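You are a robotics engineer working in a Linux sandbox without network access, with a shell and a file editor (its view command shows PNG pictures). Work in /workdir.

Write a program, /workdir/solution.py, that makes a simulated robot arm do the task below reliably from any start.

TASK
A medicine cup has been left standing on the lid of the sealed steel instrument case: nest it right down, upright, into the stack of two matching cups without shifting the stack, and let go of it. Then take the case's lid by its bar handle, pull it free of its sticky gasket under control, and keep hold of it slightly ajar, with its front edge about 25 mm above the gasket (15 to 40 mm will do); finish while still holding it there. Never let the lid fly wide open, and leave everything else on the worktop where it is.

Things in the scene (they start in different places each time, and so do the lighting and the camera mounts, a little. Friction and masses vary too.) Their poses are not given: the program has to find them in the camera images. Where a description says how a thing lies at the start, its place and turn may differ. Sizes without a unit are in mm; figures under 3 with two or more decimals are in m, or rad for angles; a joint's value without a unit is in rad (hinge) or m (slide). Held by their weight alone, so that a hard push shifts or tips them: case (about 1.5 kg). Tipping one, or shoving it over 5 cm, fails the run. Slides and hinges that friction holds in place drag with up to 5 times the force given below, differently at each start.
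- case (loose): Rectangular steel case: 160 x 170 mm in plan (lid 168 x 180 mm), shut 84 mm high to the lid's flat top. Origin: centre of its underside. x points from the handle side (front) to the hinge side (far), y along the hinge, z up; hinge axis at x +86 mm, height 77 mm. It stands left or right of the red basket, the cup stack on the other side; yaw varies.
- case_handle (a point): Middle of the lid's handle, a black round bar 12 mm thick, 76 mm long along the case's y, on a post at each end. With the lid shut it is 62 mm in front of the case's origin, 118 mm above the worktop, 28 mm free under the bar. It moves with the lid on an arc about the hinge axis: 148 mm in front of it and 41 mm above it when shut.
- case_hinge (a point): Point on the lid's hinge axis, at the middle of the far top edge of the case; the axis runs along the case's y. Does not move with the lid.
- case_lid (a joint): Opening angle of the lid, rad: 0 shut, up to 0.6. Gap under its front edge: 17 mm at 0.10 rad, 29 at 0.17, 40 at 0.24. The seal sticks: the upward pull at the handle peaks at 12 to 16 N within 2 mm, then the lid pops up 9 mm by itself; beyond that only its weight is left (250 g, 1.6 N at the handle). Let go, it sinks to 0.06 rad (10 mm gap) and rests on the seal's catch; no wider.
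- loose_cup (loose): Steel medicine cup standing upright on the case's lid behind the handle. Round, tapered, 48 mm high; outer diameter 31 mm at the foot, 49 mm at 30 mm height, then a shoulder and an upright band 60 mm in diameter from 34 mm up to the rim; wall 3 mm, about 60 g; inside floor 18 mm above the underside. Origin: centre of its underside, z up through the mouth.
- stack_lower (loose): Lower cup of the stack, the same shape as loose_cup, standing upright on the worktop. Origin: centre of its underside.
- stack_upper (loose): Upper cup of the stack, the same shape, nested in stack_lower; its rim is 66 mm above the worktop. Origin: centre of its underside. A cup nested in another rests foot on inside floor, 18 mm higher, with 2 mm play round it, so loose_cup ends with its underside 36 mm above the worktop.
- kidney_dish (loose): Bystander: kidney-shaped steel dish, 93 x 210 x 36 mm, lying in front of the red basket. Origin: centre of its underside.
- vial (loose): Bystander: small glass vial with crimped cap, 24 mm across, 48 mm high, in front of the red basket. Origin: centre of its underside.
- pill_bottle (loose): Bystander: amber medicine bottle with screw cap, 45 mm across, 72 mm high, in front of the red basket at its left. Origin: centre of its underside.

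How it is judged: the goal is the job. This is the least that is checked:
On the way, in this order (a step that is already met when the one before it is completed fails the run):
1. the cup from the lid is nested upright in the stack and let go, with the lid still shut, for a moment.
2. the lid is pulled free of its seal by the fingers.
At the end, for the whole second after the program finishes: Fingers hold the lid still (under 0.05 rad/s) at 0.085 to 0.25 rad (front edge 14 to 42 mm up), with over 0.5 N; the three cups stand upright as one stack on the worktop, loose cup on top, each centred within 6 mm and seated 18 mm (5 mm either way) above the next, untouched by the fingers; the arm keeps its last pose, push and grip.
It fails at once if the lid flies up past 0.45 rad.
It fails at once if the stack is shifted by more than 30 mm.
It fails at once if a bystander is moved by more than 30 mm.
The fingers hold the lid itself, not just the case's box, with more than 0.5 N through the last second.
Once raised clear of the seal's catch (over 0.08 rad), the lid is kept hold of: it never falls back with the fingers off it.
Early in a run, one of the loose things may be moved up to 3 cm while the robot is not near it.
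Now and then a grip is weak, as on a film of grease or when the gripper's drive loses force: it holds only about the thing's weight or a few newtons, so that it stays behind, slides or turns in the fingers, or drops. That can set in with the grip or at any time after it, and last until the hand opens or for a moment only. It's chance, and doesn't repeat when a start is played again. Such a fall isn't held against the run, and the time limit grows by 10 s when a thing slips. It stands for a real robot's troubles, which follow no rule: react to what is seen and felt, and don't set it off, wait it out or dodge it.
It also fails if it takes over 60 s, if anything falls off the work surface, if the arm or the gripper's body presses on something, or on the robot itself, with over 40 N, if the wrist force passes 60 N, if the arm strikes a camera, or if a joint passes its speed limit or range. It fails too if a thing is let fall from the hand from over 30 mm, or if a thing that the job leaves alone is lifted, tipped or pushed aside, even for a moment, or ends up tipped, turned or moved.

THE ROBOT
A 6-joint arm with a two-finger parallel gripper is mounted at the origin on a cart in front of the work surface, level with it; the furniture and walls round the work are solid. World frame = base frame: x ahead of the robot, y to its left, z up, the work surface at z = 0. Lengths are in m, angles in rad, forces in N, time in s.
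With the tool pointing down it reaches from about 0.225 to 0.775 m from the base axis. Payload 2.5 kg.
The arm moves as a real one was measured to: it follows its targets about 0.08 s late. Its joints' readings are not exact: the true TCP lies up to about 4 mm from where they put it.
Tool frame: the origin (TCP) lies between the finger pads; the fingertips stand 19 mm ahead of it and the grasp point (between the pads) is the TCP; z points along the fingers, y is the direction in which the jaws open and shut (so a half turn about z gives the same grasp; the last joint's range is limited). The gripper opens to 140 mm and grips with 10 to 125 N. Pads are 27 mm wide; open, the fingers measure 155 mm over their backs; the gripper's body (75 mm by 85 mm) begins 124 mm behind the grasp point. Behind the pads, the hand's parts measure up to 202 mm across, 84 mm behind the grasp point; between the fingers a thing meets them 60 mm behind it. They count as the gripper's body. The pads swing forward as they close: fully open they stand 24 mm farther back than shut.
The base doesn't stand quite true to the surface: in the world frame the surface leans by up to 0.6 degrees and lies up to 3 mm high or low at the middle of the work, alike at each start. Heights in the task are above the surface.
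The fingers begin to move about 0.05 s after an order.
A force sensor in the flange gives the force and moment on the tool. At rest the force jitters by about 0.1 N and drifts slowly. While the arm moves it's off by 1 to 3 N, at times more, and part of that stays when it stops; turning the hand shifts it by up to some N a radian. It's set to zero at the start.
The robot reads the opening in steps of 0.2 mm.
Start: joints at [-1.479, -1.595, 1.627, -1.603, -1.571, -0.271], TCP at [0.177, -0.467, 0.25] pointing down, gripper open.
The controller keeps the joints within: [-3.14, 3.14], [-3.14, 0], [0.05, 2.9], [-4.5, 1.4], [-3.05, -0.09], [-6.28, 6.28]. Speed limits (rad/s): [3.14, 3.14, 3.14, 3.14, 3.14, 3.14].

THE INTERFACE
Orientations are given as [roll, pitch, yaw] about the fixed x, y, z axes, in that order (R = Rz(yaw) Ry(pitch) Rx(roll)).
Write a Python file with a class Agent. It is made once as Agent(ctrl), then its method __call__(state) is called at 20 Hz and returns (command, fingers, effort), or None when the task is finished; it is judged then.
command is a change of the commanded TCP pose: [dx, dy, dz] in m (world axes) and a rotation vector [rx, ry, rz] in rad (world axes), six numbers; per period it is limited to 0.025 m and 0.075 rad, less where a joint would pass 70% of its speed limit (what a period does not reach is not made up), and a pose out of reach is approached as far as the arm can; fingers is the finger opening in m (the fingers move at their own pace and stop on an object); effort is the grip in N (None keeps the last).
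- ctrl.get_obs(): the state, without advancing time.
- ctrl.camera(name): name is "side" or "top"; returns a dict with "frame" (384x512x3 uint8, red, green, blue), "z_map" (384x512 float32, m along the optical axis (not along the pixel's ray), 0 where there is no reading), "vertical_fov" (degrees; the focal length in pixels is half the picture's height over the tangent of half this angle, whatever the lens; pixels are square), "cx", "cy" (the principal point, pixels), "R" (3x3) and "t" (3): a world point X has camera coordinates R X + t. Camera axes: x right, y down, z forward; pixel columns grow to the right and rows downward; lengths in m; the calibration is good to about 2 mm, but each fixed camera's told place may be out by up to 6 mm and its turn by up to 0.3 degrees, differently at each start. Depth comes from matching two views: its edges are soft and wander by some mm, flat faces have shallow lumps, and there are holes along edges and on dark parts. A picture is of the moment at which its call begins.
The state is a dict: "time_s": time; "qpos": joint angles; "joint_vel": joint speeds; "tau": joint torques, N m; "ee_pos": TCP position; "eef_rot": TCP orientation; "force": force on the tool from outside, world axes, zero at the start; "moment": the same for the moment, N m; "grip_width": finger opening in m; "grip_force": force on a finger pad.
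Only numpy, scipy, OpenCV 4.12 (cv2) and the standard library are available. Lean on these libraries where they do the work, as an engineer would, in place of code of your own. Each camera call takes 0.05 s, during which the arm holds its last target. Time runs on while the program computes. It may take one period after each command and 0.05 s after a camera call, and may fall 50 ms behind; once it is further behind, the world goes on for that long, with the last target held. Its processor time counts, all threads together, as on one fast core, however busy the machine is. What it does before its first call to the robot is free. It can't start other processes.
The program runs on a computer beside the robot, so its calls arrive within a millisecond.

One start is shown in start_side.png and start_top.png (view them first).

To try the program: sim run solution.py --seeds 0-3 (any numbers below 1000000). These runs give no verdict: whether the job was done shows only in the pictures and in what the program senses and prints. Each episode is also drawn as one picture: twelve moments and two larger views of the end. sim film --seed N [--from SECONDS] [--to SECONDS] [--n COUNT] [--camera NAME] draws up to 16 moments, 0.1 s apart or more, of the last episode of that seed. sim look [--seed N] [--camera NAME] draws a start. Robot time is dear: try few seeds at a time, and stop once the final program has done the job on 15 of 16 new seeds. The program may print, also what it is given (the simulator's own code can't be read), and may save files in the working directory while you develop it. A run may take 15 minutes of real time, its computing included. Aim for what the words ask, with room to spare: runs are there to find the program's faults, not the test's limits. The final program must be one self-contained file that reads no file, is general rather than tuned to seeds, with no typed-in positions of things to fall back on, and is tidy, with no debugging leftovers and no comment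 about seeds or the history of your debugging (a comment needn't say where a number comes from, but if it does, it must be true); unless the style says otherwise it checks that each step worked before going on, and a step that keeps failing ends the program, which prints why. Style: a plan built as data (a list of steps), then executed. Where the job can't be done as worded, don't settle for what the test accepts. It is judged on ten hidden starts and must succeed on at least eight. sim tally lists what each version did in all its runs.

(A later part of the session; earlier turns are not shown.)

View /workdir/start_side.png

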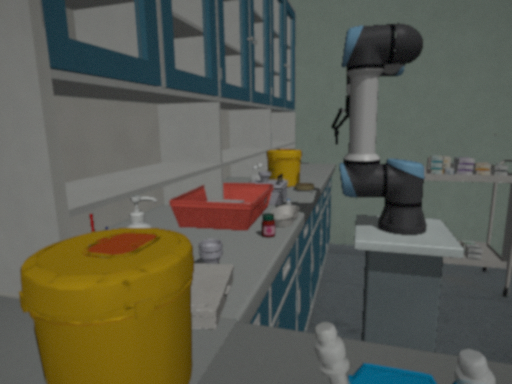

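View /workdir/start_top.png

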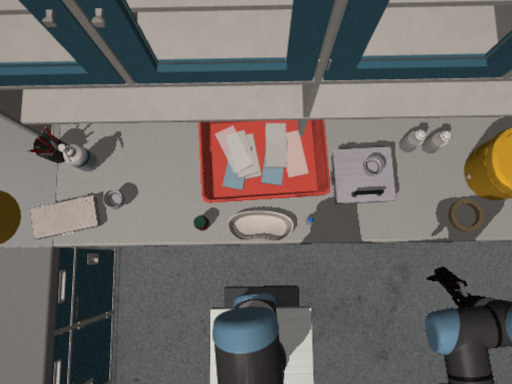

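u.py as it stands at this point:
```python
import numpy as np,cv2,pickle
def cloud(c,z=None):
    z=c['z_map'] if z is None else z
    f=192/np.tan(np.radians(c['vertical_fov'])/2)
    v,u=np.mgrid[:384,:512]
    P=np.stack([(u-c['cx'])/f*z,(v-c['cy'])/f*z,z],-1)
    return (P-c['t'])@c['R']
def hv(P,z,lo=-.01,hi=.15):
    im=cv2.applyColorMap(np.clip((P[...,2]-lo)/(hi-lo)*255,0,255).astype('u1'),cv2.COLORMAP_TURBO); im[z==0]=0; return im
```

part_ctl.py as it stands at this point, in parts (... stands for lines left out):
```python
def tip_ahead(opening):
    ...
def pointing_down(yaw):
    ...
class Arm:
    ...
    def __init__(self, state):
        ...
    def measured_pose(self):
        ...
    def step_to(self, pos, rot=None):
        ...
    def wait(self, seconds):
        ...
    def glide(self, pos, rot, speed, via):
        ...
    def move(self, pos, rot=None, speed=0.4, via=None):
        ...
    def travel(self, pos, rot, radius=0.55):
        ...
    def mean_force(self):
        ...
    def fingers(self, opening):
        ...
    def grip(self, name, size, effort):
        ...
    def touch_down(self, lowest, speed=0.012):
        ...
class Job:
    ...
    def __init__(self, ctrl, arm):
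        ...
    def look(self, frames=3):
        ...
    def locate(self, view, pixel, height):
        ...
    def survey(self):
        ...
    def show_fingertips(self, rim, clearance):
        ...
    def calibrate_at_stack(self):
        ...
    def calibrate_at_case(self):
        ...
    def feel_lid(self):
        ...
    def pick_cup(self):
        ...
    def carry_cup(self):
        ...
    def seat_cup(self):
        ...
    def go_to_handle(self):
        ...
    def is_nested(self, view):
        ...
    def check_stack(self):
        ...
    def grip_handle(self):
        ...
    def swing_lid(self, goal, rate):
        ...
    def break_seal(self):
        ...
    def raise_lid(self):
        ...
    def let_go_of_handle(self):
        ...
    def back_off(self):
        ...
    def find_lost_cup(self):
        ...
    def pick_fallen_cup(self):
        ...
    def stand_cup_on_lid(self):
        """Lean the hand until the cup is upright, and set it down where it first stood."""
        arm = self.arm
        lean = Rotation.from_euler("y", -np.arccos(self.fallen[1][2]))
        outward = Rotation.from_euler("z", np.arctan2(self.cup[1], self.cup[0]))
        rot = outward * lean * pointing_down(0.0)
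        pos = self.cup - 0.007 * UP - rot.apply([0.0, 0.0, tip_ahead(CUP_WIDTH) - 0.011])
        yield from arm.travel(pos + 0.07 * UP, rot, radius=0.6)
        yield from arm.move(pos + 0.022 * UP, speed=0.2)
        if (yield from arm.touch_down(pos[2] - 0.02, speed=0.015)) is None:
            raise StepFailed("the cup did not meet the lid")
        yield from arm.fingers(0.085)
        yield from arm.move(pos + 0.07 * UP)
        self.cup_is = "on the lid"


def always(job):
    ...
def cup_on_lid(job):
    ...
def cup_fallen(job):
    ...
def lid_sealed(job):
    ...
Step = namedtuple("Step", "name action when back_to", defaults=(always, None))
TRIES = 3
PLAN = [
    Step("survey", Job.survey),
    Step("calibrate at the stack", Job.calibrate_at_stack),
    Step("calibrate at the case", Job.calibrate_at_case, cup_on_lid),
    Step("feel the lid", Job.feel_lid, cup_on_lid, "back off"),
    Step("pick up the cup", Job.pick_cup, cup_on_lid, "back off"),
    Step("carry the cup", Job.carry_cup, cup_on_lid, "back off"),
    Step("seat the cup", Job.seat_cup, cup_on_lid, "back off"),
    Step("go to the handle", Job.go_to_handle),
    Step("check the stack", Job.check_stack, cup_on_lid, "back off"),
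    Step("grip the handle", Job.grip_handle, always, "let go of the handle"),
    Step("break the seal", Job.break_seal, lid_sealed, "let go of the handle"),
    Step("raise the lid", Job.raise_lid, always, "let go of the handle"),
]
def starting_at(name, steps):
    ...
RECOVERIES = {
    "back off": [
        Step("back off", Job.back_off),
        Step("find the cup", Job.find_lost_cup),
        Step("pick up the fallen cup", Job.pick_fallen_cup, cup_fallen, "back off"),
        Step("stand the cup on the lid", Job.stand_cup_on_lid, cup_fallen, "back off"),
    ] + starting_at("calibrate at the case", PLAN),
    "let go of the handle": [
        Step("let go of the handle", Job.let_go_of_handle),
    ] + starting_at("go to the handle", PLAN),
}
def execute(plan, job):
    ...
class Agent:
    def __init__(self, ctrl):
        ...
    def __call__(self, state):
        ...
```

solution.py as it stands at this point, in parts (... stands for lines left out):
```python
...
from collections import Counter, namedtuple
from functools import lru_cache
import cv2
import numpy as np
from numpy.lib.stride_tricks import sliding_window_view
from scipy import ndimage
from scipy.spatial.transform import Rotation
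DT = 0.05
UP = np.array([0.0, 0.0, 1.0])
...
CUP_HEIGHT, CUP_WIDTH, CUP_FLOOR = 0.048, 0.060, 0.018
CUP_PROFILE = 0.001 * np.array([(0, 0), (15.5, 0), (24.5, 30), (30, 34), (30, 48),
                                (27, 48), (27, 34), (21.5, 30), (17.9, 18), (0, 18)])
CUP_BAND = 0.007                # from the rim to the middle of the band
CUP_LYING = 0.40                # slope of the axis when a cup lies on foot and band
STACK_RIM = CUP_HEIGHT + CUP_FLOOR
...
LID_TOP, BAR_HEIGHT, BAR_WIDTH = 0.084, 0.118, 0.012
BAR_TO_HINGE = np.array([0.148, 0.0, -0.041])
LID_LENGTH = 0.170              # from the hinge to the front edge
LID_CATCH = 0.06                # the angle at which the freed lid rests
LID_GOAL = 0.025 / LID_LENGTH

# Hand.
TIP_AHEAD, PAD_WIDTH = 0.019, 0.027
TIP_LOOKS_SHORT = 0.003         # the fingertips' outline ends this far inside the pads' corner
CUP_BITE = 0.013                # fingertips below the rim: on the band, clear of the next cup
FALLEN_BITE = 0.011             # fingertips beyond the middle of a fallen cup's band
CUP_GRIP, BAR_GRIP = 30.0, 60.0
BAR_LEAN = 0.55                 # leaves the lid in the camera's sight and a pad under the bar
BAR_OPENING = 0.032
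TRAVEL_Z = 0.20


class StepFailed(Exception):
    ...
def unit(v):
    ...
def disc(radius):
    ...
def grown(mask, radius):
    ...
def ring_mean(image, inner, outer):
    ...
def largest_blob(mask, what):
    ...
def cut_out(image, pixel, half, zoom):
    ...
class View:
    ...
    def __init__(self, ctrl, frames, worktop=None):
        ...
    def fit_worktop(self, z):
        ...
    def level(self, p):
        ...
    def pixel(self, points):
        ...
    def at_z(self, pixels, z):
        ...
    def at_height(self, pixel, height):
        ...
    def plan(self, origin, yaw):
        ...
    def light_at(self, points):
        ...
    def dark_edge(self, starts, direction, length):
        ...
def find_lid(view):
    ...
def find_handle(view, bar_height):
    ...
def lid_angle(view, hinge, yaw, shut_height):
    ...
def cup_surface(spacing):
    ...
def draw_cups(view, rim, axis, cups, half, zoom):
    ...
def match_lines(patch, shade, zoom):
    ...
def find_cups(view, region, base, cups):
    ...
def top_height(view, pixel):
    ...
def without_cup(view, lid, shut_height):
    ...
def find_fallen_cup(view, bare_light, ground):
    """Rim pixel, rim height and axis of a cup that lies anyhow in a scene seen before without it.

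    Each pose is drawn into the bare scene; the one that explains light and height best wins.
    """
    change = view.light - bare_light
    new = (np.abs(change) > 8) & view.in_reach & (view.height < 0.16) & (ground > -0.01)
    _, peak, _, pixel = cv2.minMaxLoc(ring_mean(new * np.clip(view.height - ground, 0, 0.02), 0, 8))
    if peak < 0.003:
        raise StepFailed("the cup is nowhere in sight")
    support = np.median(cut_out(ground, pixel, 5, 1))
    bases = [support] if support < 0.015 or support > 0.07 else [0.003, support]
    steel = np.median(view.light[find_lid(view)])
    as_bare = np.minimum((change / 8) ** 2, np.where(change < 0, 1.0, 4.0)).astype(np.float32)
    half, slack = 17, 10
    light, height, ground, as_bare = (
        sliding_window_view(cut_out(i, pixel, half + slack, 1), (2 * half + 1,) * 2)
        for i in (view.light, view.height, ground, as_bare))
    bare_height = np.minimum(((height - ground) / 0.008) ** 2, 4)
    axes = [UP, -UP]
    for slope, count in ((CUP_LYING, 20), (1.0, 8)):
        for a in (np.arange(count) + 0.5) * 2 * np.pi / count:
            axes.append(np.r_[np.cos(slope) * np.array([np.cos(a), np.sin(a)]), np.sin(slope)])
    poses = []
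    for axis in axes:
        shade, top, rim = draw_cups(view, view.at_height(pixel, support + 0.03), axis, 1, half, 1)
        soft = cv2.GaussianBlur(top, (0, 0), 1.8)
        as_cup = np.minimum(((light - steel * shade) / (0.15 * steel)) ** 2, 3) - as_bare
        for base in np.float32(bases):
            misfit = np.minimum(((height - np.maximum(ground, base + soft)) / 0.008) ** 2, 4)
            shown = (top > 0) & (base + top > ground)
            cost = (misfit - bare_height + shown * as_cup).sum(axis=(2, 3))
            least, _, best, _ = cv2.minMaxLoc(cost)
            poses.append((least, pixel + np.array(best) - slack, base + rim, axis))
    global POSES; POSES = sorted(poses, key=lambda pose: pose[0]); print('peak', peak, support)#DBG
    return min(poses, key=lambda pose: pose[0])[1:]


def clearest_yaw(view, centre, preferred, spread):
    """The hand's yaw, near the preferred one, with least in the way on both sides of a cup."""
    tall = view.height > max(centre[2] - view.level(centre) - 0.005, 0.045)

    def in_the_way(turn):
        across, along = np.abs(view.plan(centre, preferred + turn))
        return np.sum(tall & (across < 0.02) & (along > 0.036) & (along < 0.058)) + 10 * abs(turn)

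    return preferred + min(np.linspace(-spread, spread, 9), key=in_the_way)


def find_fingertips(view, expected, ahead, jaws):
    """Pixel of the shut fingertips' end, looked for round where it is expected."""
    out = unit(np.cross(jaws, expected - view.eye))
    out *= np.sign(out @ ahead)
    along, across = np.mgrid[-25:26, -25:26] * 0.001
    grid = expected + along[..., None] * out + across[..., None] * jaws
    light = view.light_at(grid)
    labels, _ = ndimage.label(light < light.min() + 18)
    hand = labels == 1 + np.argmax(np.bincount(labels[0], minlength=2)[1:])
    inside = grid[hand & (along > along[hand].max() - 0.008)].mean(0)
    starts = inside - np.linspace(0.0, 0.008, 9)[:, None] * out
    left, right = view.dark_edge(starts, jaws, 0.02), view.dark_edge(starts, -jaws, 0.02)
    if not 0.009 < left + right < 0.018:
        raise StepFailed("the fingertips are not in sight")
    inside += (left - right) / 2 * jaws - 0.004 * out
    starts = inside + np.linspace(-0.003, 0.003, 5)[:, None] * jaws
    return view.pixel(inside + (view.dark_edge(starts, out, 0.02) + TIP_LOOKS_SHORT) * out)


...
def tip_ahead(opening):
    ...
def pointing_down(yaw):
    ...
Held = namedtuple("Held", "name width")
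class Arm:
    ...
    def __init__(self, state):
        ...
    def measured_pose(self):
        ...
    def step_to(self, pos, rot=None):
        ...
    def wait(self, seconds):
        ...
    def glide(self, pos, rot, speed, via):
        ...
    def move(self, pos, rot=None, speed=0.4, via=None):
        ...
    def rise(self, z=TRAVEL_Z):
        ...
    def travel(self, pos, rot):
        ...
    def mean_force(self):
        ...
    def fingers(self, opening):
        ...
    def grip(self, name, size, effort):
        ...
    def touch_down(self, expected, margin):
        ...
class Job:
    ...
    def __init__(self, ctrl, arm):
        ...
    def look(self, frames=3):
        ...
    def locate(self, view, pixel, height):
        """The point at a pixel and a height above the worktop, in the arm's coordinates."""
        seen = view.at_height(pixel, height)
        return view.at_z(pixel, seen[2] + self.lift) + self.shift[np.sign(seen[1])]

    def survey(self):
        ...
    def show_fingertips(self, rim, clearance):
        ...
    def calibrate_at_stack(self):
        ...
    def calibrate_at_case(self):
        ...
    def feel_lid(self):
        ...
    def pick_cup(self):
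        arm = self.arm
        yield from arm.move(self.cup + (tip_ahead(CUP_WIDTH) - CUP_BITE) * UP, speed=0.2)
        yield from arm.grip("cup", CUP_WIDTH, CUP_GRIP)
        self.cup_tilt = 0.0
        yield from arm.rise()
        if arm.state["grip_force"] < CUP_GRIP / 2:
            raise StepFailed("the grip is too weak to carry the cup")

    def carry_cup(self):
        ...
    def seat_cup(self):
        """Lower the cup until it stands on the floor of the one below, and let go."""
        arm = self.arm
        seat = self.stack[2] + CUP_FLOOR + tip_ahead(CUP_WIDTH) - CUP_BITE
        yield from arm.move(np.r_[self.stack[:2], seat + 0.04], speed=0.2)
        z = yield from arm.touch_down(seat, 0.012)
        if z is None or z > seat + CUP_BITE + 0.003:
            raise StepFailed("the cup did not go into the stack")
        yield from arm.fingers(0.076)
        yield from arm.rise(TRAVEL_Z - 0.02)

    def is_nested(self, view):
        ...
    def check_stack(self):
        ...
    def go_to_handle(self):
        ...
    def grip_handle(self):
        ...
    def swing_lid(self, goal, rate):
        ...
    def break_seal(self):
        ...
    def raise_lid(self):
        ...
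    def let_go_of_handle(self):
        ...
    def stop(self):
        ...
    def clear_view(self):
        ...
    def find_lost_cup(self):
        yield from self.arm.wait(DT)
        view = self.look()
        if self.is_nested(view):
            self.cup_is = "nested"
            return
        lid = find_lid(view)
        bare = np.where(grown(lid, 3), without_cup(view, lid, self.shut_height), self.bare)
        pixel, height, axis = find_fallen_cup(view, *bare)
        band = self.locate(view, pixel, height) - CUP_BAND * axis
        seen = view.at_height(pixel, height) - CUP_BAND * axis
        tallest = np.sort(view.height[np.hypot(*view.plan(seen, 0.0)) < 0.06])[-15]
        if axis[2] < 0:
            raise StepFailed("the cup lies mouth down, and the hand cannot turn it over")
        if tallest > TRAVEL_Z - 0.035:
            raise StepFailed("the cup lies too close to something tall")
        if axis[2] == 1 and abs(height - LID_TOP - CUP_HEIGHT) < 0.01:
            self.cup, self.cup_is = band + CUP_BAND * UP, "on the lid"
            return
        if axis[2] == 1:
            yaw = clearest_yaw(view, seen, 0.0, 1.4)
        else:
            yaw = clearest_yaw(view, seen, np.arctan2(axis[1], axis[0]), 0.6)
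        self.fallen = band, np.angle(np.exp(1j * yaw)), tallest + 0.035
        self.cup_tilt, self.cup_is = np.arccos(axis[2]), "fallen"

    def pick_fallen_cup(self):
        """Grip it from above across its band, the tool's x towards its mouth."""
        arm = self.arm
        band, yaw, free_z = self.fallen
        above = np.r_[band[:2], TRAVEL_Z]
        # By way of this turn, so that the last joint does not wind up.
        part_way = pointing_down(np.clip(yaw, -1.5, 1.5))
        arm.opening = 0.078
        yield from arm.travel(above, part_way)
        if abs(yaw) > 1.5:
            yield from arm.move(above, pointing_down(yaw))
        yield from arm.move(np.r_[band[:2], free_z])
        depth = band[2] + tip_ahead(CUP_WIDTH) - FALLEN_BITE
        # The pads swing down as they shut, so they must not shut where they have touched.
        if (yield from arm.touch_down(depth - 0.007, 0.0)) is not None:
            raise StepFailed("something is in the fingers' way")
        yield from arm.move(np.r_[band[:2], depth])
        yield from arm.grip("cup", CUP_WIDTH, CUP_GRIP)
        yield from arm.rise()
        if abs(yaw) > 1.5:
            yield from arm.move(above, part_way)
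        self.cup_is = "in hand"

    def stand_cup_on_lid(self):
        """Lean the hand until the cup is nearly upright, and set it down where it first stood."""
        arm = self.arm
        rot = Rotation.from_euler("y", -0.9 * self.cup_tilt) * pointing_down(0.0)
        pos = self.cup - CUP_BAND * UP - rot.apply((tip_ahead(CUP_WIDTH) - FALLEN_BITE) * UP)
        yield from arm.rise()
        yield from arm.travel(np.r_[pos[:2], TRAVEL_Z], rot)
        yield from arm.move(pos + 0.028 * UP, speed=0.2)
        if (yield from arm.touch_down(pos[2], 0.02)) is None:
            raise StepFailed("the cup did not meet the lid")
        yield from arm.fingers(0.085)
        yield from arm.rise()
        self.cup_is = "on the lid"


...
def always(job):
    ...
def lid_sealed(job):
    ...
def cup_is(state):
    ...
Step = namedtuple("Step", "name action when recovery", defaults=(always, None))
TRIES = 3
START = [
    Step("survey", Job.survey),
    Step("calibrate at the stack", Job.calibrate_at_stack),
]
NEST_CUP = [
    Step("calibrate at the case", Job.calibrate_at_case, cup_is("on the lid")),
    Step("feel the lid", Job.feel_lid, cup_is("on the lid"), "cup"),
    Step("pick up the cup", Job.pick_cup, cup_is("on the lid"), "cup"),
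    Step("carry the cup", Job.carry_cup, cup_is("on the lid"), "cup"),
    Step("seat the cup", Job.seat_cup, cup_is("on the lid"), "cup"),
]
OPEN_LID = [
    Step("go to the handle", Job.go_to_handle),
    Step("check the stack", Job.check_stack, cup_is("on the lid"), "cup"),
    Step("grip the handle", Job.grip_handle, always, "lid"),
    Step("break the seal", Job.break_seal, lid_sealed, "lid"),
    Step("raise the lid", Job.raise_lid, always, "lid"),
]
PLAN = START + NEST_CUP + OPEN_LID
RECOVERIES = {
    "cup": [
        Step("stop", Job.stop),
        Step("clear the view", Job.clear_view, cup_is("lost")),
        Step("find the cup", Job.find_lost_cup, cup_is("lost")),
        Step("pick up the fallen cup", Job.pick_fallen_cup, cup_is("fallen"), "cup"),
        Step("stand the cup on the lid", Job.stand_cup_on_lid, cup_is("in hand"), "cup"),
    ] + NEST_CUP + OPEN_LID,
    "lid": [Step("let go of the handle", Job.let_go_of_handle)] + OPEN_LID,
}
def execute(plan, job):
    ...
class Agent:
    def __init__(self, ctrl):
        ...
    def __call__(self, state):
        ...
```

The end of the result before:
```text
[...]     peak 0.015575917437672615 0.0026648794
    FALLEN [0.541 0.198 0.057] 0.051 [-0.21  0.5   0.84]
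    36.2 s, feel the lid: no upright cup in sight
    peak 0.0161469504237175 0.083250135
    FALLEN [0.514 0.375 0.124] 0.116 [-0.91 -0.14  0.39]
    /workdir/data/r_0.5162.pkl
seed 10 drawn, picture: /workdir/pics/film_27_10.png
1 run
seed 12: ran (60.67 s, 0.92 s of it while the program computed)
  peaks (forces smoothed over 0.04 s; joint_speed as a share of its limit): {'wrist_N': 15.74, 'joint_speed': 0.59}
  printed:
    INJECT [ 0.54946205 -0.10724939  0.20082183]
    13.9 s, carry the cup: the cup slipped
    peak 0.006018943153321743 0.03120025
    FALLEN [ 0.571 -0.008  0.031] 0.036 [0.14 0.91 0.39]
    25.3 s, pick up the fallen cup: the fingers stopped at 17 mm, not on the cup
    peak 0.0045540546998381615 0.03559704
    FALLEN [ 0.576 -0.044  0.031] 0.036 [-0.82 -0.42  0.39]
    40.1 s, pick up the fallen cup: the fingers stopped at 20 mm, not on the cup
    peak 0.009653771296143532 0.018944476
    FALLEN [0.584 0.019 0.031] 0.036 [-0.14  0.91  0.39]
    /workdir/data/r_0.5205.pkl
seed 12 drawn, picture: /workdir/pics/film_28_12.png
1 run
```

```bash
cd /workdir; python3 t2.py data/r_0.5162.pkl data/r_0.5205.pkl | cut -c1-220; python3 -c "
from u import *
np.set_printoptions(precision=2,suppress=True,linewidth=200)
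for f,a,b,k in(('0.5205',24,25.5,1),('0.5162',23,26,2)):
  log,sh=pickle.load(open('data/r_%s.pkl'%f,'rb'));print(f)
  for s in log[::k]:
    if a<s['time_s']<b: print(round(s['time_s'],2),(s['ee_pos']*1000).round(1),round(s['eef_rot'][2],2),s['force'].round(1),round(s['grip_width'],4),round(s['grip_force'],1))
"
```

View /workdir/pics/m.png

```text
peak 0.015575917437672615 0.0026648794
data/r_0.5162.pkl 17 0.16 [(-595, 0.051, [-0.21, 0.5, 0.84]), (-566, 0.051, [0.21, 0.5, 0.84]), (-498, 0.051, [0.0, 0.0, 1.0]), (-493, 0.051, [-0.5, -0.21, 0.84]), (-471, 0.051, [0.5, 0.21, 0.84])]
peak 0.016159428283572197 0.08312307
data/r_0.5162.pkl 41 0.15 [(-860, 0.116, [-0.91, -0.14, 0.39]), (-735, 0.116, [-0.91, 0.14, 0.39]), (-425, 0.116, [-0.82, -0.42, 0.39]), (-112, 0.116, [-0.65, -0.65, 0.39]), (-103, 0.116, [-0.82, 0.42, 0.39])]
peak 0.006018943153321743 0.03120025
data/r_0.5205.pkl 17 0.23 [(-186, 0.036, [0.14, 0.91, 0.39]), (-167, 0.036, [-0.14, 0.91, 0.39]), (-85, 0.052, [0.21, -0.5, 0.84]), (-63, 0.036, [-0.82, -0.42, 0.39]), (-59, 0.036, [0.65, -0.65, 0.39])]
peak 0.0045540546998381615 0.03559704
data/r_0.5205.pkl 30 0.22 [(-117, 0.036, [-0.82, -0.42, 0.39]), (-107, 0.036, [0.42, 0.82, 0.39]), (-85, 0.036, [0.14, 0.91, 0.39]), (-71, 0.036, [-0.65, -0.65, 0.39]), (-70, 0.036, [0.65, 0.65, 0.39])]
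peak 0.009653771296143532 0.018944476
data/r_0.5205.pkl 48 0.22 [(-392, 0.036, [-0.14, 0.91, 0.39]), (-338, 0.036, [-0.42, 0.82, 0.39]), (-300, 0.036, [-0.65, -0.65, 0.39]), (-294, 0.036, [-0.42, -0.82, 0.39]), (-259, 0.036, [0.14, 0.91, 0.39])]
0.5205
24.04 [568.1 -17.2  37.1] 1.86 [3. 1. 0.] 0.078 0.0
24.09 [568.1 -17.2  36.5] 1.86 [ 3.1  1.1 -0.4] 0.078 0.0
24.14 [568.1 -17.2  35.9] 1.86 [ 3.   1.2 -0.1] 0.078 0.0
24.19 [568.1 -17.2  35.3] 1.86 [2.8 1.2 0.2] 0.078 0.0
24.24 [568.1 -17.2  34.7] 1.86 [2.4 1.1 0.1] 0.078 0.0
24.29 [568.1 -17.2  34.1] 1.86 [2.8 1.1 0.4] 0.078 0.0
24.34 [568.1 -17.2  33.5] 1.86 [3.  1.1 0.5] 0.078 0.0
24.39 [568.1 -17.2  33. ] 1.86 [2.7 0.7 0.2] 0.078 0.0
24.44 [568.  -17.1  32.9] 1.86 [ 2.8  0.8 -0.2] 0.078 0.0
24.49 [568.  -17.1  33.4] 1.86 [ 3.1  0.5 -0.3] 0.078 0.0
24.54 [568.  -17.1  34.7] 1.86 [2.7 1.3 0.1] 0.078 0.0
24.59 [568.  -17.2  36.5] 1.86 [2.8 0.7 0.5] 0.078 0.0
24.64 [568.1 -17.2  38.3] 1.86 [3.1 1.2 1.4] 0.078 0.0
24.69 [568.2 -17.2  39.5] 1.86 [3.1 0.5 1.5] 0.078 0.0
24.74 [568.2 -17.2  40. ] 1.86 [2.8 1.3 1.2] 0.078 0.0
24.79 [568.2 -17.2  40.2] 1.86 [3.  1.3 1. ] 0.078 0.0
24.84 [568.1 -17.2  40.2] 1.86 [2.8 1.1 0.7] 0.078 0.0
24.89 [568.1 -17.2  40.1] 1.86 [2.8 1.1 0.6] 0.078 0.0
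24.94 [568.1 -17.2  40.1] 1.86 [2.9 1.4 0.6] 0.078 0.0
24.99 [568.1 -17.2  40.1] 1.86 [2.8 1.2 0.2] 0.0681 0.1
25.04 [568.1 -17.2  40.1] 1.86 [4.5 1.3 3.1] 0.0557 5.4
25.09 [568.4 -17.3  40.5] 1.86 [2.3 0.9 5.9] 0.052 28.0
25.14 [568.4 -17.3  40.6] 1.86 [-2.5  2.4 14.5] 0.0501 17.8
25.19 [568.3 -17.2  40.4] 1.86 [2.6 0.9 0.3] 0.0301 0.5
25.24 [568.2 -17.2  40.2] 1.86 [1.4 0.8 0.2] 0.017 27.0
25.29 [568.1 -17.2  40.2] 1.86 [2.4 0.7 0.4] 0.017 27.1
25.34 [568.1 -17.2  40.2] 1.86 [2.5 0.8 0.2] 0.017 27.1
25.39 [568.1 -17.2  40.2] 1.86 [2.5 0.6 0.4] 0.017 27.1
25.44 [568.1 -17.2  40.2] 1.86 [2.2 0.9 0.5] 0.017 27.1
25.49 [568.1 -17.2  40.2] 1.86 [2.3 0.6 0.3] 0.017 27.1
0.5162
23.02 [540.8 191.6 101.5] 1.66 [ 4.3 -1.3  0.2] 0.078 0.0
23.12 [540.8 191.6  99.1] 1.66 [ 4.1 -2.   0.2] 0.078 0.0
23.22 [540.8 191.6  96.7] 1.66 [ 4.2 -1.9 -0.1] 0.078 0.0
23.32 [540.8 191.6  94.3] 1.66 [ 4.1 -2.1  0.4] 0.078 0.0
23.42 [540.8 191.6  91.9] 1.66 [ 4.1 -1.7  0.6] 0.078 0.0
23.52 [540.8 191.6  89.4] 1.66 [ 4.1 -1.7  0.4] 0.078 0.0
23.62 [540.8 191.6  87.1] 1.66 [ 4.6 -1.9  0.6] 0.078 0.0
23.72 [540.8 191.6  84.7] 1.66 [ 4.7 -1.2 -0.4] 0.078 0.0
23.82 [540.8 191.6  82.3] 1.66 [ 4.4 -1.8 -0.1] 0.078 0.0
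23.92 [540.8 191.6  79.9] 1.66 [ 4.6 -1.5  0.1] 0.078 0.0
24.02 [540.8 191.6  77.5] 1.66 [ 4.2 -1.8  0.4] 0.078 0.0
24.12 [540.8 191.6  75.1] 1.66 [ 4.4 -1.5  0.8] 0.078 0.0
24.22 [540.8 191.6  72.7] 1.66 [ 4.5 -1.8 -0. ] 0.078 0.0
24.32 [540.8 191.6  70.3] 1.66 [ 4.8 -2.4  0.5] 0.078 0.0
24.42 [540.8 191.6  67.9] 1.66 [ 4.1 -1.3  0.6] 0.078 0.0
24.52 [540.8 191.6  65.5] 1.66 [ 4.5 -2.6  0.1] 0.078 0.0
24.62 [540.8 191.6  63.1] 1.66 [ 4.3 -1.7  0.7] 0.078 0.0
24.72 [540.8 191.6  60.7] 1.66 [ 4.5 -1.8  0.6] 0.078 0.0
24.82 [540.8 191.6  58.3] 1.66 [ 4.3 -1.6  0.7] 0.078 0.0
24.92 [540.8 191.6  55.9] 1.66 [ 4.2 -1.6  0.3] 0.078 0.0
25.02 [540.8 191.6  53.5] 1.66 [ 4.2 -1.6  0.6] 0.078 0.0
25.12 [540.7 191.6  51.4] 1.66 [ 4.2 -1.3 -0.1] 0.078 0.0
25.22 [540.8 191.6  50.2] 1.66 [ 4.2 -1.5 -0.3] 0.078 0.0
25.32 [540.8 191.6  49. ] 1.66 [ 4.5 -2.2 -0.2] 0.078 0.0
25.42 [540.8 191.6  47.8] 1.66 [ 4.1 -1.9  0.1] 0.078 0.0
25.52 [540.8 191.6  46.6] 1.66 [ 4.3 -1.8  0.4] 0.078 0.0
25.62 [540.8 191.6  45.4] 1.66 [ 5.  -1.9  0. ] 0.078 0.0
25.72 [540.8 191.6  44.3] 1.66 [ 3.9 -1.9 -0.4] 0.078 0.0
25.82 [540.7 191.6  44.8] 1.66 [ 3.9 -1.6 -0.2] 0.078 0.0
25.92 [540.7 191.6  47.9] 1.66 [ 3.8 -1.8  0.3] 0.078 0.0
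```

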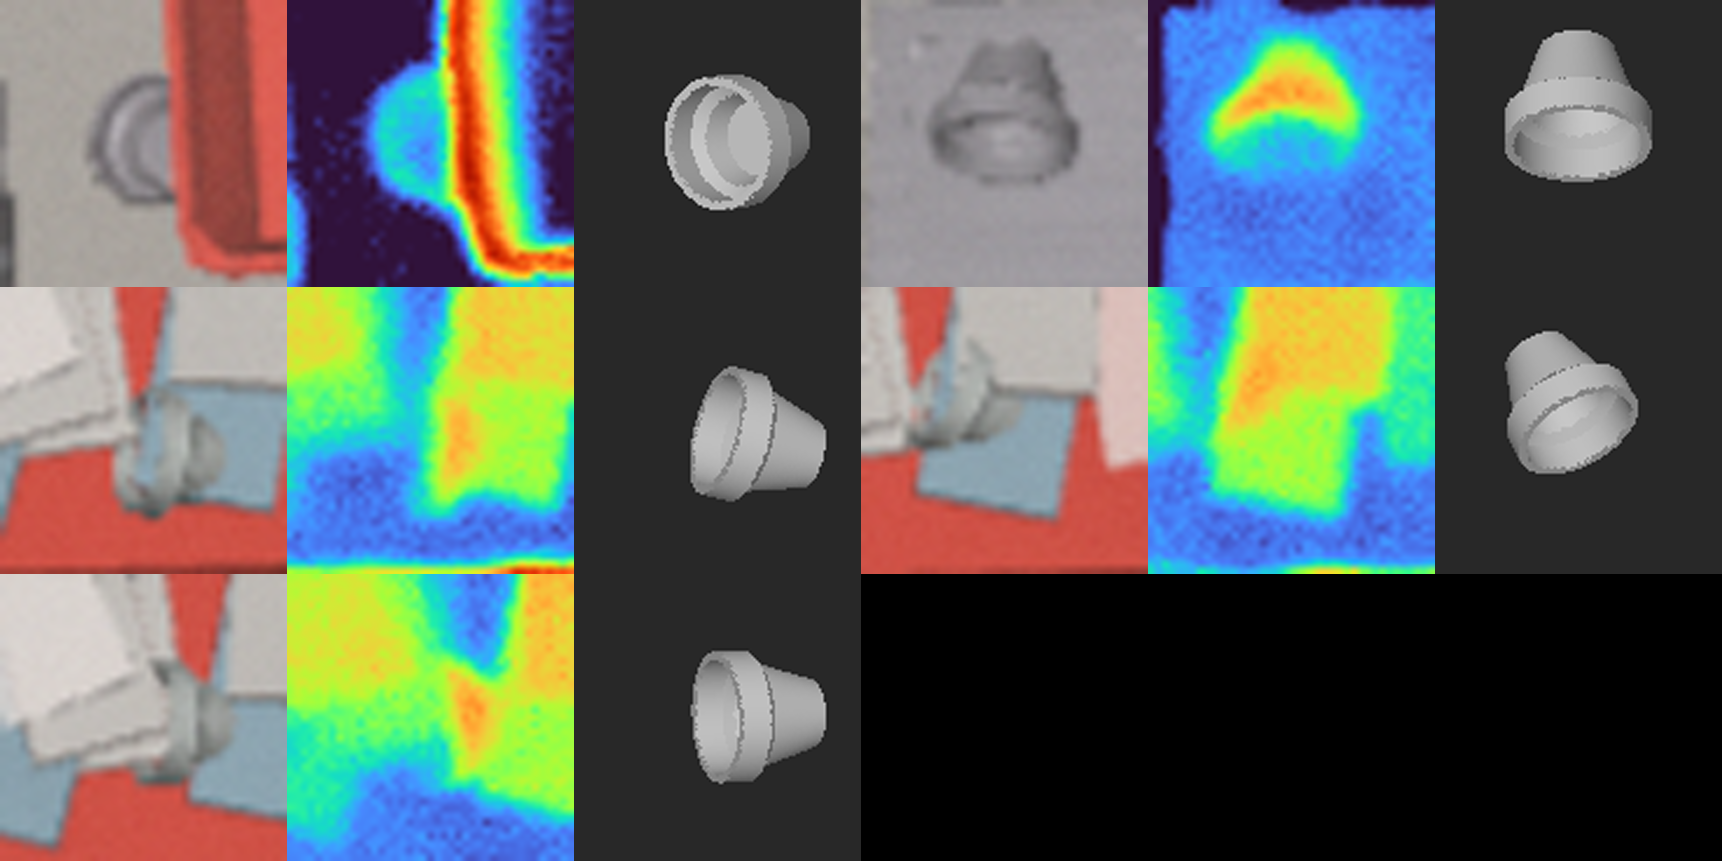

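```bash
cd /workdir; python3 - <<'E'
s=open('solution.py').read()
a=s.index("    axes = [UP, -UP]\n"); b=s.index("    poses = []\n")
s=s[:a]+'''    turns = (np.arange(24) + 0.5) * 2 * np.pi / 24
    lying = np.cos(CUP_LYING) * np.c_[np.cos(turns), np.sin(turns), 0 * turns] + np.sin(CUP_LYING) * UP
'''+s[b:]
s=s.replace("    for axis in axes:\n","    for axis in [UP, -UP, *lying]:\n")
s=s.replace("tall = view.height > max(centre[2] - view.level(centre) - 0.005, 0.045)","tall = view.height > max(centre[2] - view.level(centre) - 0.005, 0.06)")
s=s.replace("np.arctan2(axis[1], axis[0]), 0.6)","np.arctan2(axis[1], axis[0]), 0.2)")
s=s.replace("FALLEN_BITE = 0.011             # fingertips beyond the middle of a fallen cup's band","LYING_BITE = 0.016              # fingertips beyond the axis of a lying cup")
s=s.replace("        depth = band[2] + tip_ahead(CUP_WIDTH) - FALLEN_BITE\n","        depth = band[2] + self.tcp_behind_band()\n")
s=s.replace("rot.apply((tip_ahead(CUP_WIDTH) - FALLEN_BITE) * UP)","rot.apply(self.tcp_behind_band() * UP)")
s=s.replace("self.cup + (tip_ahead(CUP_WIDTH) - CUP_BITE) * UP, speed=0.2)","self.cup + (tip_ahead(CUP_WIDTH) - CUP_BITE) * UP, speed=0.2)")
s=s.replace('''    def pick_fallen_cup(self):''','''    def tcp_behind_band(self):
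        return tip_ahead(CUP_WIDTH) - (LYING_BITE if self.cup_tilt else CUP_BITE - CUP_BAND)

    def pick_fallen_cup(self):''')
s=s.replace('''        return view.at_z(pixel, seen[2] + self.lift) + self.shift[np.sign(seen[1])]
''','''        left = np.interp(seen[1], [-0.25, 0.25], [0.0, 1.0])
        shift = left * self.shift[1] + (1 - left) * self.shift[-1]
        return view.at_z(pixel, seen[2] + self.lift) + shift
''')
open('solution.py','w').write(s)
E
cat > inj_lid.py <<'E'

# test only: a loose grip during the first pull, then a moment's opening while the lid is being raised
_Logged = Agent
class Agent(_Logged):
    n = 0; was = False; fired = None
    def __call__(s, st):
        r = super().__call__(st)
        if r is None: return r
        a = s.arm; now = bool(a.held and a.held[0] == 'handle')
        if now and not s.was: s.n += 1; s.z0 = a.pos[2]
        s.was = now
        if now and s.n == 1: return r[0], 0.0128, r[2]
        if now and s.n == 2 and s.fired is None and a.pos[2] > s.z0 + 0.016: s.fired = st['time_s']; print('INJECT')
        if s.fired and st['time_s'] < s.fired + 0.2: return r[0], 0.03, r[2]
        return r
E
mk(){ (cat solution.py dev_tail.py inj_tr.py; echo "DROP_AT=$1"; cat inj_drop.py) > devd.py; }; mk 0.12; sim run devd.py --seeds 10; mk 0.3;  sim run devd.py --seeds 12; cat solution.py dev_tail.py inj_lid.py > devl.py; sim run devl.py --seeds 13
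```

```text
seed 10: stopped at 25.84 s: the force at the wrist passed 60 N (25.84 s, 0.31 s of it while the program computed)
  peaks (forces smoothed over 0.04 s; joint_speed as a share of its limit): {'wrist_N': 61.01, 'joint_speed': 0.54}
  printed:
    INJECT [0.53806936 0.23345419 0.20348076]
    13.7 s, carry the cup: the cup slipped
    peak 0.015490032732486725 0.0026648794
    FALLEN [0.544 0.192 0.056] 0.051 [0. 0. 1.]
    25.8 s, pick up the fallen cup: the cup slipped
seed 10 drawn, picture: /workdir/pics/film_29_10.png
1 run
seed 12: ran (54.74 s, 0.64 s of it while the program computed)
  peaks (forces smoothed over 0.04 s; joint_speed as a share of its limit): {'wrist_N': 7.85, 'joint_speed': 0.59}
  printed:
    INJECT [ 0.54946205 -0.10724939  0.20082183]
    13.9 s, carry the cup: the cup slipped
    peak 0.007206717040389776 0.031403646
    FALLEN [ 0.568 -0.008  0.031] 0.036 [0.12 0.91 0.39]
    the cup is nested, 0.8 mm from where the stack's centre was
    the lid is held 25 mm ajar
    done
    /workdir/data/r_0.5205.pkl
seed 12 drawn, picture: /workdir/pics/film_30_12.png
1 run
seed 13: ran (42.2 s, 0.3 s of it while the program computed)
  peaks (forces smoothed over 0.04 s; joint_speed as a share of its limit): {'wrist_N': 12.68, 'joint_speed': 0.58}
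  printed:
    the cup is nested, 0.6 mm from where the stack's centre was
    25.9 s, break the seal: the seal has not let go
    INJECT
    32.8 s, raise the lid: the handle slipped
    the lid is held 24 mm ajar
    done
    /workdir/data/r_0.5067.pkl
seed 13 drawn, picture: /workdir/pics/film_31_13.png
1 run
```

```bash
cd /workdir; python3 - <<'E'
s=open('solution.py').read()
s=''.join(l for l in s.splitlines(True) if '#DBG' not in l)
s=s.replace('''def find_fingertips(''','''def way_out(view, centre):
    """How to slide a cup so that nothing overhangs it."""
    x, y = view.plan(centre, 0.0)
    over = (np.hypot(x, y) < CUP_WIDTH / 2) & (view.height > centre[2] - view.level(centre) + 0.035)
    if over.sum() < 10:
        return np.zeros(3)
    points = np.c_[x[over], y[over], np.zeros(over.sum())]
    away = -unit(points.mean(0))
    return away * (np.max(points @ away) + CUP_WIDTH / 2 + 0.006)


def find_fingertips(''')
s=s.replace("np.angle(np.exp(1j * yaw)), tallest + 0.035","np.angle(np.exp(1j * yaw)), tallest + 0.035, way_out(view, seen)")
s=s.replace("band, yaw, free_z = self.fallen","band, yaw, free_z, slide = self.fallen")
s=s.replace('''        yield from arm.grip("cup", CUP_WIDTH, CUP_GRIP)
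        yield from arm.rise()
        if abs(yaw) > 1.5:
            yield from arm.move(above, part_way)
''','''        yield from arm.grip("cup", CUP_WIDTH, CUP_GRIP)
        if slide.any():
            yield from arm.move(arm.pos + slide + 0.005 * UP, speed=0.05)
        yield from arm.rise()
        if abs(yaw) > 1.5:
            yield from arm.move(arm.pos, part_way)
''')
open('solution.py','w').write(s)
E
cat > inj_two.py <<'E'

# test only: the cup stays behind at the first lift, and is let fall 25 mm into the stack at the second try
_Logged = Agent
class Agent(_Logged):
    n = 0; was = False; fired = None; far = False
    def __call__(s, st):
        r = super().__call__(st)
        if r is None: return r
        a = s.arm; now = bool(a.held and a.held[0] == 'cup')
        if now and not s.was: s.n += 1; s.p0 = a.pos.copy()
        s.was = now
        if now and s.n == 1 and st['ee_pos'][2] < s.p0[2] + 0.018: return r[0], 0.0615, r[2]
        if now and s.n == 2 and s.fired is None and a.pos[2] < 0.112: s.fired = st['time_s']; print('INJECT')
        if s.fired and st['time_s'] < s.fired + 0.15: return r[0], 0.062, r[2]
        return r
E
mk(){ (cat solution.py dev_tail.py inj_tr.py; echo "DROP_AT=$1"; cat inj_drop.py) > devd.py; }; mk 0.12; sim run devd.py --seeds 10; cat solution.py dev_tail.py inj_tr.py inj_two.py > devl.py; sim run devl.py --seeds 14
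```

```text
seed 10: stopped at 25.97 s: the force at the wrist passed 60 N (25.97 s, 0.42 s of it while the program computed)
  peaks (forces smoothed over 0.04 s; joint_speed as a share of its limit): {'wrist_N': 61.29, 'joint_speed': 0.54}
  printed:
    INJECT [0.53804308 0.23353676 0.20348077]
    13.7 s, carry the cup: the cup slipped
    FALLEN [0.548 0.192 0.056] 0.051 [0. 0. 1.]
seed 10 drawn, picture: /workdir/pics/film_32_10.png
1 run
seed 14: ran (41.72 s, 0.52 s of it while the program computed)
  peaks (forces smoothed over 0.04 s; joint_speed as a share of its limit): {'wrist_N': 12.2, 'joint_speed': 0.65}
  printed:
    12.4 s, pick up the cup: the cup slipped
    FALLEN [ 0.489 -0.331  0.132] 0.133 [0. 0. 1.]
    INJECT
    27.9 s, seat the cup: the cup slipped
    the cup is nested, 2.2 mm from where the stack's centre was
    the lid is held 24 mm ajar
    done
    /workdir/data/r_0.5328.pkl
seed 14 drawn, picture: /workdir/pics/film_33_14.png
1 run
```

```bash
cd /workdir; (cat devd.py; cat <<'E'
_D = Agent
class Agent(_D):
    def __call__(s, st):
        if st['time_s'] > 24.6: print(round(st['time_s'],2),(st['ee_pos']*1000).round(1),round(st['eef_rot'][2],2),st['force'].round(1),st['moment'].round(2),round(st['grip_width'],4),round(st['grip_force'],1))
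        if st['time_s'] > 27: return None
        return super().__call__(st)
E
) > deve.py; sim run deve.py --seeds 10
```

```text
seed 10: ran (28.33 s, 0.08 s of it while the program computed)
  peaks (forces smoothed over 0.04 s; joint_speed as a share of its limit): {'wrist_N': 9.28, 'joint_speed': 0.54}
  printed:
    12.9 s, pick up the cup: the grip is too weak to carry the cup
    17.8 s, stand the cup on the lid: the cup did not meet the lid
    23.4 s, stand the cup on the lid: the cup did not meet the lid
    24.63 [518.6 371.5 202. ] -0.0 [ 1.  -2.1 -1.7] [ 0.03 -0.    0.07] 0.0582 10.8
    24.68 [518.7 371.5 205. ] -0.0 [ 0.8 -2.9  0.4] [ 0.02 -0.01  0.09] 0.0582 10.8
    24.73 [519.  371.7 206.5] -0.0 [ 1.3 -2.5  1.8] [ 0.05 -0.02  0.07] 0.0582 10.8
    24.78 [519.  371.7 204.5] 0.0 [ 0.7 -2.6  0.2] [0.02 0.   0.06] 0.0582 10.8
    24.83 [518.8 371.6 201.7] 0.0 [ 1.  -3.2 -1.2] [0.03 0.02 0.08] 0.0582 10.8
    24.88 [518.7 371.6 200.3] -0.0 [ 0.8 -2.7 -1. ] [0.03 0.01 0.08] 0.0582 10.8
    24.93 [518.7 371.6 199.8] -0.0 [ 0.9 -2.6 -0.7] [ 0.04 -0.    0.09] 0.0582 10.8
    24.98 [518.7 371.6 199.8] 0.0 [ 0.9 -2.8 -0.6] [ 0.04 -0.    0.08] 0.0582 10.8
    25.03 [518.7 371.6 199.8] -0.0 [ 0.9 -3.  -0.3] [0.02 0.02 0.09] 0.0582 10.8
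    25.08 [518.8 371.6 199.8] -0.0 [ 0.8 -2.8 -0.4] [0.03 0.01 0.08] 0.0582 10.8
    25.13 [518.8 371.6 199.4] -0.0 [ 0.8 -2.5 -0.3] [0.03 0.   0.08] 0.0582 10.8
    25.18 [518.9 371.7 197.9] -0.0 [ 0.3 -3.1 -0.1] [0.04 0.01 0.09] 0.0582 10.8
    25.23 [519.  371.7 194.6] 0.0 [ 0.5 -2.7  0.9] [0.04 0.01 0.1 ] 0.0582 10.8
    25.28 [519.  371.7 189.2] 0.0 [ 1.3 -2.2 -0.4] [0.06 0.01 0.1 ] 0.0582 10.8
    25.33 [518.9 371.7 182.2] -0.0 [ 0.7 -3.1 -0.8] [0.03 0.   0.08] 0.0582 10.8
    25.38 [518.7 371.6 175.3] 0.0 [ 1.1 -2.5 -2.4] [0.03 0.   0.08] 0.0582 10.8
    25.43 [518.6 371.5 170.1] -0.0 [ 0.9 -2.2 -2. ] [ 0.03 -0.    0.07] 0.0582 10.8
    25.48 [518.5 371.5 167. ] -0.0 [ 0.5 -2.8 -1.2] [0.03 0.   0.08] 0.0582 10.8
    25.53 [518.6 371.5 165.9] -0.0 [ 1.  -2.5 -1. ] [0.03 0.01 0.09] 0.0582 10.8
    25.58 [518.7 371.6 165.6] -0.0 [ 1.2 -2.4 -0.9] [0.04 0.01 0.09] 0.0582 10.8
    25.63 [518.7 371.6 165.6] -0.0 [ 1.2 -2.5 -0.6] [0.04 0.01 0.08] 0.0582 10.8
    25.68 [518.7 371.6 165.6] -0.0 [ 1.  -2.5 -0.8] [0.03 0.01 0.1 ] 0.0582 10.8
    25.73 [518.7 371.6 165.7] -0.0 [ 1.1 -2.5 -0.8] [0.03 0.01 0.09] 0.0582 10.8
    25.78 [518.7 371.6 165.7] 0.0 [ 1.  -2.7 -0.7] [ 0.03 -0.    0.09] 0.0582 10.8
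    25.83 [518.8 371.6 165.7] -0.0 [ 1.1 -2.6 -0.7] [0.04 0.   0.09] 0.0582 10.8
    25.88 [518.8 371.6 165.7] 0.0 [ 0.9 -2.7 -0.7] [0.03 0.01 0.1 ] 0.0582 10.8
    25.93 [518.8 371.6 165.6] 0.0 [ 1.1 -3.1 -0.1] [0.03 0.   0.09] 0.0582 10.8
    25.98 [518.8 371.6 164.9] 0.0 [ 1.  -2.3 -0.4] [0.03 0.01 0.08] 0.0582 10.8
    26.03 [518.8 371.6 163.8] -0.0 [ 0.8 -2.1 -0.2] [0.04 0.01 0.08] 0.0582 10.8
    26.08 [518.8 371.6 162.6] -0.0 [ 1.  -2.2 -0.3] [0.03 0.01 0.09] 0.0582 10.8
    26.13 [518.8 371.6 161.4] -0.0 [ 0.9 -2.9 -1.2] [0.04 0.01 0.09] 0.0582 10.8
    26.18 [518.8 371.6 160.2] -0.0 [ 1.3 -2.7 -0.3] [0.03 0.02 0.1 ] 0.0582 10.8
    26.23 [518.8 371.6 159. ] -0.0 [ 1.  -2.7 -0.7] [0.03 0.02 0.1 ] 0.0582 10.8
    26.28 [518.8 371.6 157.8] -0.0 [ 0.7 -3.  -0.8] [0.04 0.01 0.1 ] 0.0582 10.8
    26.33 [518.8 371.6 156.6] 0.0 [ 1.5 -3.3 -0.7] [0.04 0.01 0.1 ] 0.0582 10.8
    26.38 [518.8 371.6 155.4] 0.0 [ 1.3 -3.2 -0.6] [0.02 0.02 0.09] 0.0582 10.8
    26.43 [518.8 371.6 154.2] -0.0 [ 0.7 -3.1 -0.6] [0.04 0.01 0.1 ] 0.0582 10.8
    26.48 [518.7 371.6 153. ] -0.0 [ 0.6 -3.1 -0.6] [0.02 0.01 0.08] 0.0582 10.8
    26.53 [518.8 371.6 151.8] -0.0 [ 1.4 -2.8 -0.4] [0.04 0.01 0.09] 0.0582 10.8
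    26.58 [518.7 371.6 150.6] 0.0 [ 1.1 -3.  -0.7] [0.04 0.01 0.09] 0.0582 10.8
    26.63 [518.8 371.6 149.4] -0.0 [ 1.3 -2.4 -0.8] [0.02 0.   0.09] 0.0582 10.8
    26.68 [518.7 371.6 148.2] 0.0 [ 1.1 -2.8 -0.5] [ 0.04 -0.    0.08] 0.0582 10.8
    26.73 [518.8 371.6 147. ] -0.0 [ 1.  -2.6 -0.5] [0.04 0.01 0.08] 0.0582 10.8
    26.78 [518.7 371.6 145.8] -0.0 [ 0.7 -2.6 -0.8] [ 0.03 -0.    0.09] 0.0582 10.8
    26.83 [518.7 371.6 144.9] -0.0 [ 0.3 -2.6 -0.3] [ 0.03 -0.01  0.07] 0.0582 10.8
    26.88 [518.7 371.6 144.3] -0.0 [ 0.4 -2.6 -0.6] [0.03 0.   0.07] 0.0582 10.8
    26.93 [518.7 371.6 143.7] -0.0 [ 0.6 -3.1 -0.7] [ 0.03 -0.    0.08] 0.0582 10.8
    26.98 [518.7 371.6 143.1] -0.0 [ 0.2 -2.8 -0.6] [ 0.03 -0.01  0.07] 0.0582 10.8
    27.03 [518.7 371.6 142.5] -0.0 [ 0.3 -2.9 -0.5] [ 0.05 -0.02  0.07] 0.0582 10.8
seed 10 drawn, picture: /workdir/pics/film_34_10.png
1 run
```

```bash
cd /workdir; python3 - <<'E'
s=open('solution.py').read()
s=s.replace('''        z = yield from arm.touch_down(seat, 0.012)
        if z is None or z > seat + CUP_BITE + 0.003:
            raise StepFailed("the cup did not go into the stack")
''','''        # A weakly held cup gives way unfelt, so only an early touch is a fault here.
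        z = yield from arm.touch_down(seat, 0.005)
        if z is not None and z > seat + CUP_BITE + 0.003:
            raise StepFailed("the cup did not go into the stack")
''')
s=s.replace('''        if (yield from arm.touch_down(pos[2], 0.02)) is None:
            raise StepFailed("the cup did not meet the lid")
''','''        yield from arm.touch_down(pos[2], 0.012 if self.cup_tilt else 0.004)
''')
s=s.replace("yield from arm.move(pos + 0.028 * UP, speed=0.2)","yield from arm.move(pos + 0.022 * UP, speed=0.2)")
s=s.replace('''        yield from arm.rise()
        yield from arm.travel(np.r_[pos[:2], TRAVEL_Z], rot)
''','''        yield from arm.rise()
        yield from arm.travel(np.r_[pos[:2], TRAVEL_Z], rot)
''')
open('solution.py','w').write(s)
E
mk(){ (cat solution.py dev_tail.py inj_tr.py; echo "DROP_AT=$1"; cat inj_drop.py) > devd.py; }; mk 0.12
(cat devd.py; cat <<'E'
_D = Agent
class Agent(_D):
    t0=None
    def __call__(s, st):
        if s.t0 is None and st['ee_pos'][2]<.055 and st['time_s']>15: s.t0=st['time_s']
        if s.t0: print(round(st['time_s'],2),(st['ee_pos']*1000).round(1),round(st['eef_rot'][2],2),st['force'].round(1),st['moment'].round(2),round(st['grip_width'],4),round(st['grip_force'],1))
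        if s.t0 and st['time_s'] > s.t0+3.5: return None
        return super().__call__(st)
E
) > deve.py; sim run deve.py --seeds 10
```

```text
seed 10: stopped at 26.01 s: the force at the wrist passed 60 N (26.01 s, 0.41 s of it while the program computed)
  peaks (forces smoothed over 0.04 s; joint_speed as a share of its limit): {'wrist_N': 61.07, 'joint_speed': 0.54}
  printed:
    INJECT [0.53805328 0.23354891 0.20348073]
    13.7 s, carry the cup: the cup slipped
    FALLEN [0.548 0.192 0.056] 0.051 [0. 0. 1.]
    24.26 [545.8 189.1  54.3] 0.0 [ 1.4 -2.8  0.6] [0.02 0.03 0.09] 0.078 0.0
    24.31 [545.8 189.1  53.6] 0.0 [ 1.4 -3.   0.5] [0.05 0.02 0.1 ] 0.078 0.0
    24.36 [545.8 189.1  53. ] 0.0 [ 1.3 -2.9  0.3] [0.04 0.   0.08] 0.078 0.0
    24.41 [545.8 189.1  52.4] 0.0 [ 0.9 -2.8  0.7] [0.02 0.02 0.08] 0.078 0.0
    24.46 [545.8 189.1  51.8] 0.0 [ 1.1 -2.7  0.7] [0.03 0.01 0.1 ] 0.078 0.0
    24.51 [545.8 189.1  51.2] 0.0 [ 0.7 -2.7  0.3] [0.03 0.   0.1 ] 0.078 0.0
    24.56 [545.8 189.1  50.6] 0.0 [ 1.  -2.6  0.4] [0.02 0.01 0.09] 0.078 0.0
    24.61 [545.8 189.1  50. ] 0.0 [ 0.8 -2.7  0.7] [0.03 0.   0.08] 0.078 0.0
    24.66 [545.8 189.1  49.4] 0.0 [ 1.3 -2.6  0.5] [0.02 0.01 0.09] 0.078 0.0
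    24.71 [545.8 189.1  48.8] 0.0 [ 1.1 -2.6  0.8] [0.03 0.02 0.08] 0.078 0.0
    24.76 [545.8 189.1  48.2] 0.0 [ 0.8 -2.4  0.7] [0.02 0.02 0.08] 0.078 0.0
    24.81 [545.8 189.1  47.7] 0.0 [ 0.5 -2.3  0.1] [0.01 0.02 0.08] 0.078 0.0
    24.86 [545.7 189.1  47.6] 0.0 [ 0.9 -2.5  0.1] [0.01 0.01 0.07] 0.078 0.0
    24.91 [545.7 189.1  48.2] 0.0 [ 0.7 -2.3  0.2] [0.02 0.02 0.08] 0.078 0.0
    24.96 [545.7 189.   49.4] 0.0 [ 1.  -2.8  0.1] [0.03 0.02 0.09] 0.078 0.0
    25.01 [545.7 189.1  51.1] 0.0 [ 0.6 -2.6  0.4] [0.03 0.03 0.08] 0.078 0.0
    25.06 [545.8 189.1  52.8] 0.0 [ 0.6 -2.9  0.1] [0.04 0.01 0.09] 0.078 0.0
    25.11 [545.9 189.1  54. ] 0.0 [ 0.8 -2.4 -0.4] [ 0.04 -0.01  0.08] 0.078 0.0
    25.16 [545.9 189.1  54.5] 0.0 [ 0.6 -2.5 -0.5] [ 0.04 -0.01  0.08] 0.078 0.0
    25.21 [545.9 189.1  54.6] 0.0 [ 0.4 -2.5 -0.4] [ 0.05 -0.01  0.09] 0.078 0.0
    25.26 [545.9 189.1  54.6] 0.0 [ 0.8 -2.9 -0.8] [0.05 0.   0.08] 0.078 0.0
    25.31 [545.8 189.1  54.6] 0.0 [ 1.  -2.6 -0.9] [ 0.06 -0.01  0.09] 0.078 0.0
    25.36 [545.8 189.1  54.6] 0.0 [ 1.  -2.7 -0.7] [ 0.05 -0.    0.08] 0.078 0.0
    25.41 [545.8 189.1  54.6] 0.0 [ 0.9 -2.5 -1.1] [ 0.06 -0.01  0.09] 0.0681 0.0
    25.46 [546.  188.2  55. ] -0.0 [-5.3 -7.1 11.8] [-2.39  2.16  0.12] 0.061 29.7
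    25.51 [545.9 188.2  55.1] -0.0 [-4.1 -8.2  8.9] [-2.47  1.61  0.18] 0.061 29.8
    25.56 [545.9 188.2  55.1] -0.0 [-3.9 -8.3  8.7] [-2.48  1.59  0.18] 0.061 29.8
    25.61 [545.9 188.3  55.1] -0.0 [-3.4 -8.7  8.5] [-2.61  1.55  0.18] 0.061 29.8
    25.66 [545.9 188.3  55.1] -0.0 [-3.5 -9.8  7.9] [-3.02  1.42  0.19] 0.061 29.8
    25.71 [545.9 188.5  55.1] -0.0 [ -3.1 -13.    6.5] [-3.93  1.17  0.22] 0.061 29.8
    25.76 [545.8 188.8  55.1] -0.0 [ -1.8 -18.3   3.7] [-5.53  0.76  0.29] 0.061 29.8
    25.81 [545.8 189.2  55.2] -0.0 [  0.1 -25.4   0.4] [-7.85  0.17  0.37] 0.061 29.8
    25.86 [545.7 189.7  55.2] -0.0 [  2.9 -34.5  -4.3] [-10.77  -0.69   0.48] 0.061 29.9
    25.91 [545.7 190.3  55.3] -0.0 [  4.8 -45.3  -9.9] [-14.14  -1.7    0.64] 0.061 30.2
    25.96 [545.6 190.9  55.4] -0.0 [  8.3 -56.8 -15.4] [-17.7   -2.69   0.82] 0.061 31.1
seed 10 drawn, picture: /workdir/pics/film_35_10.png
1 run
```

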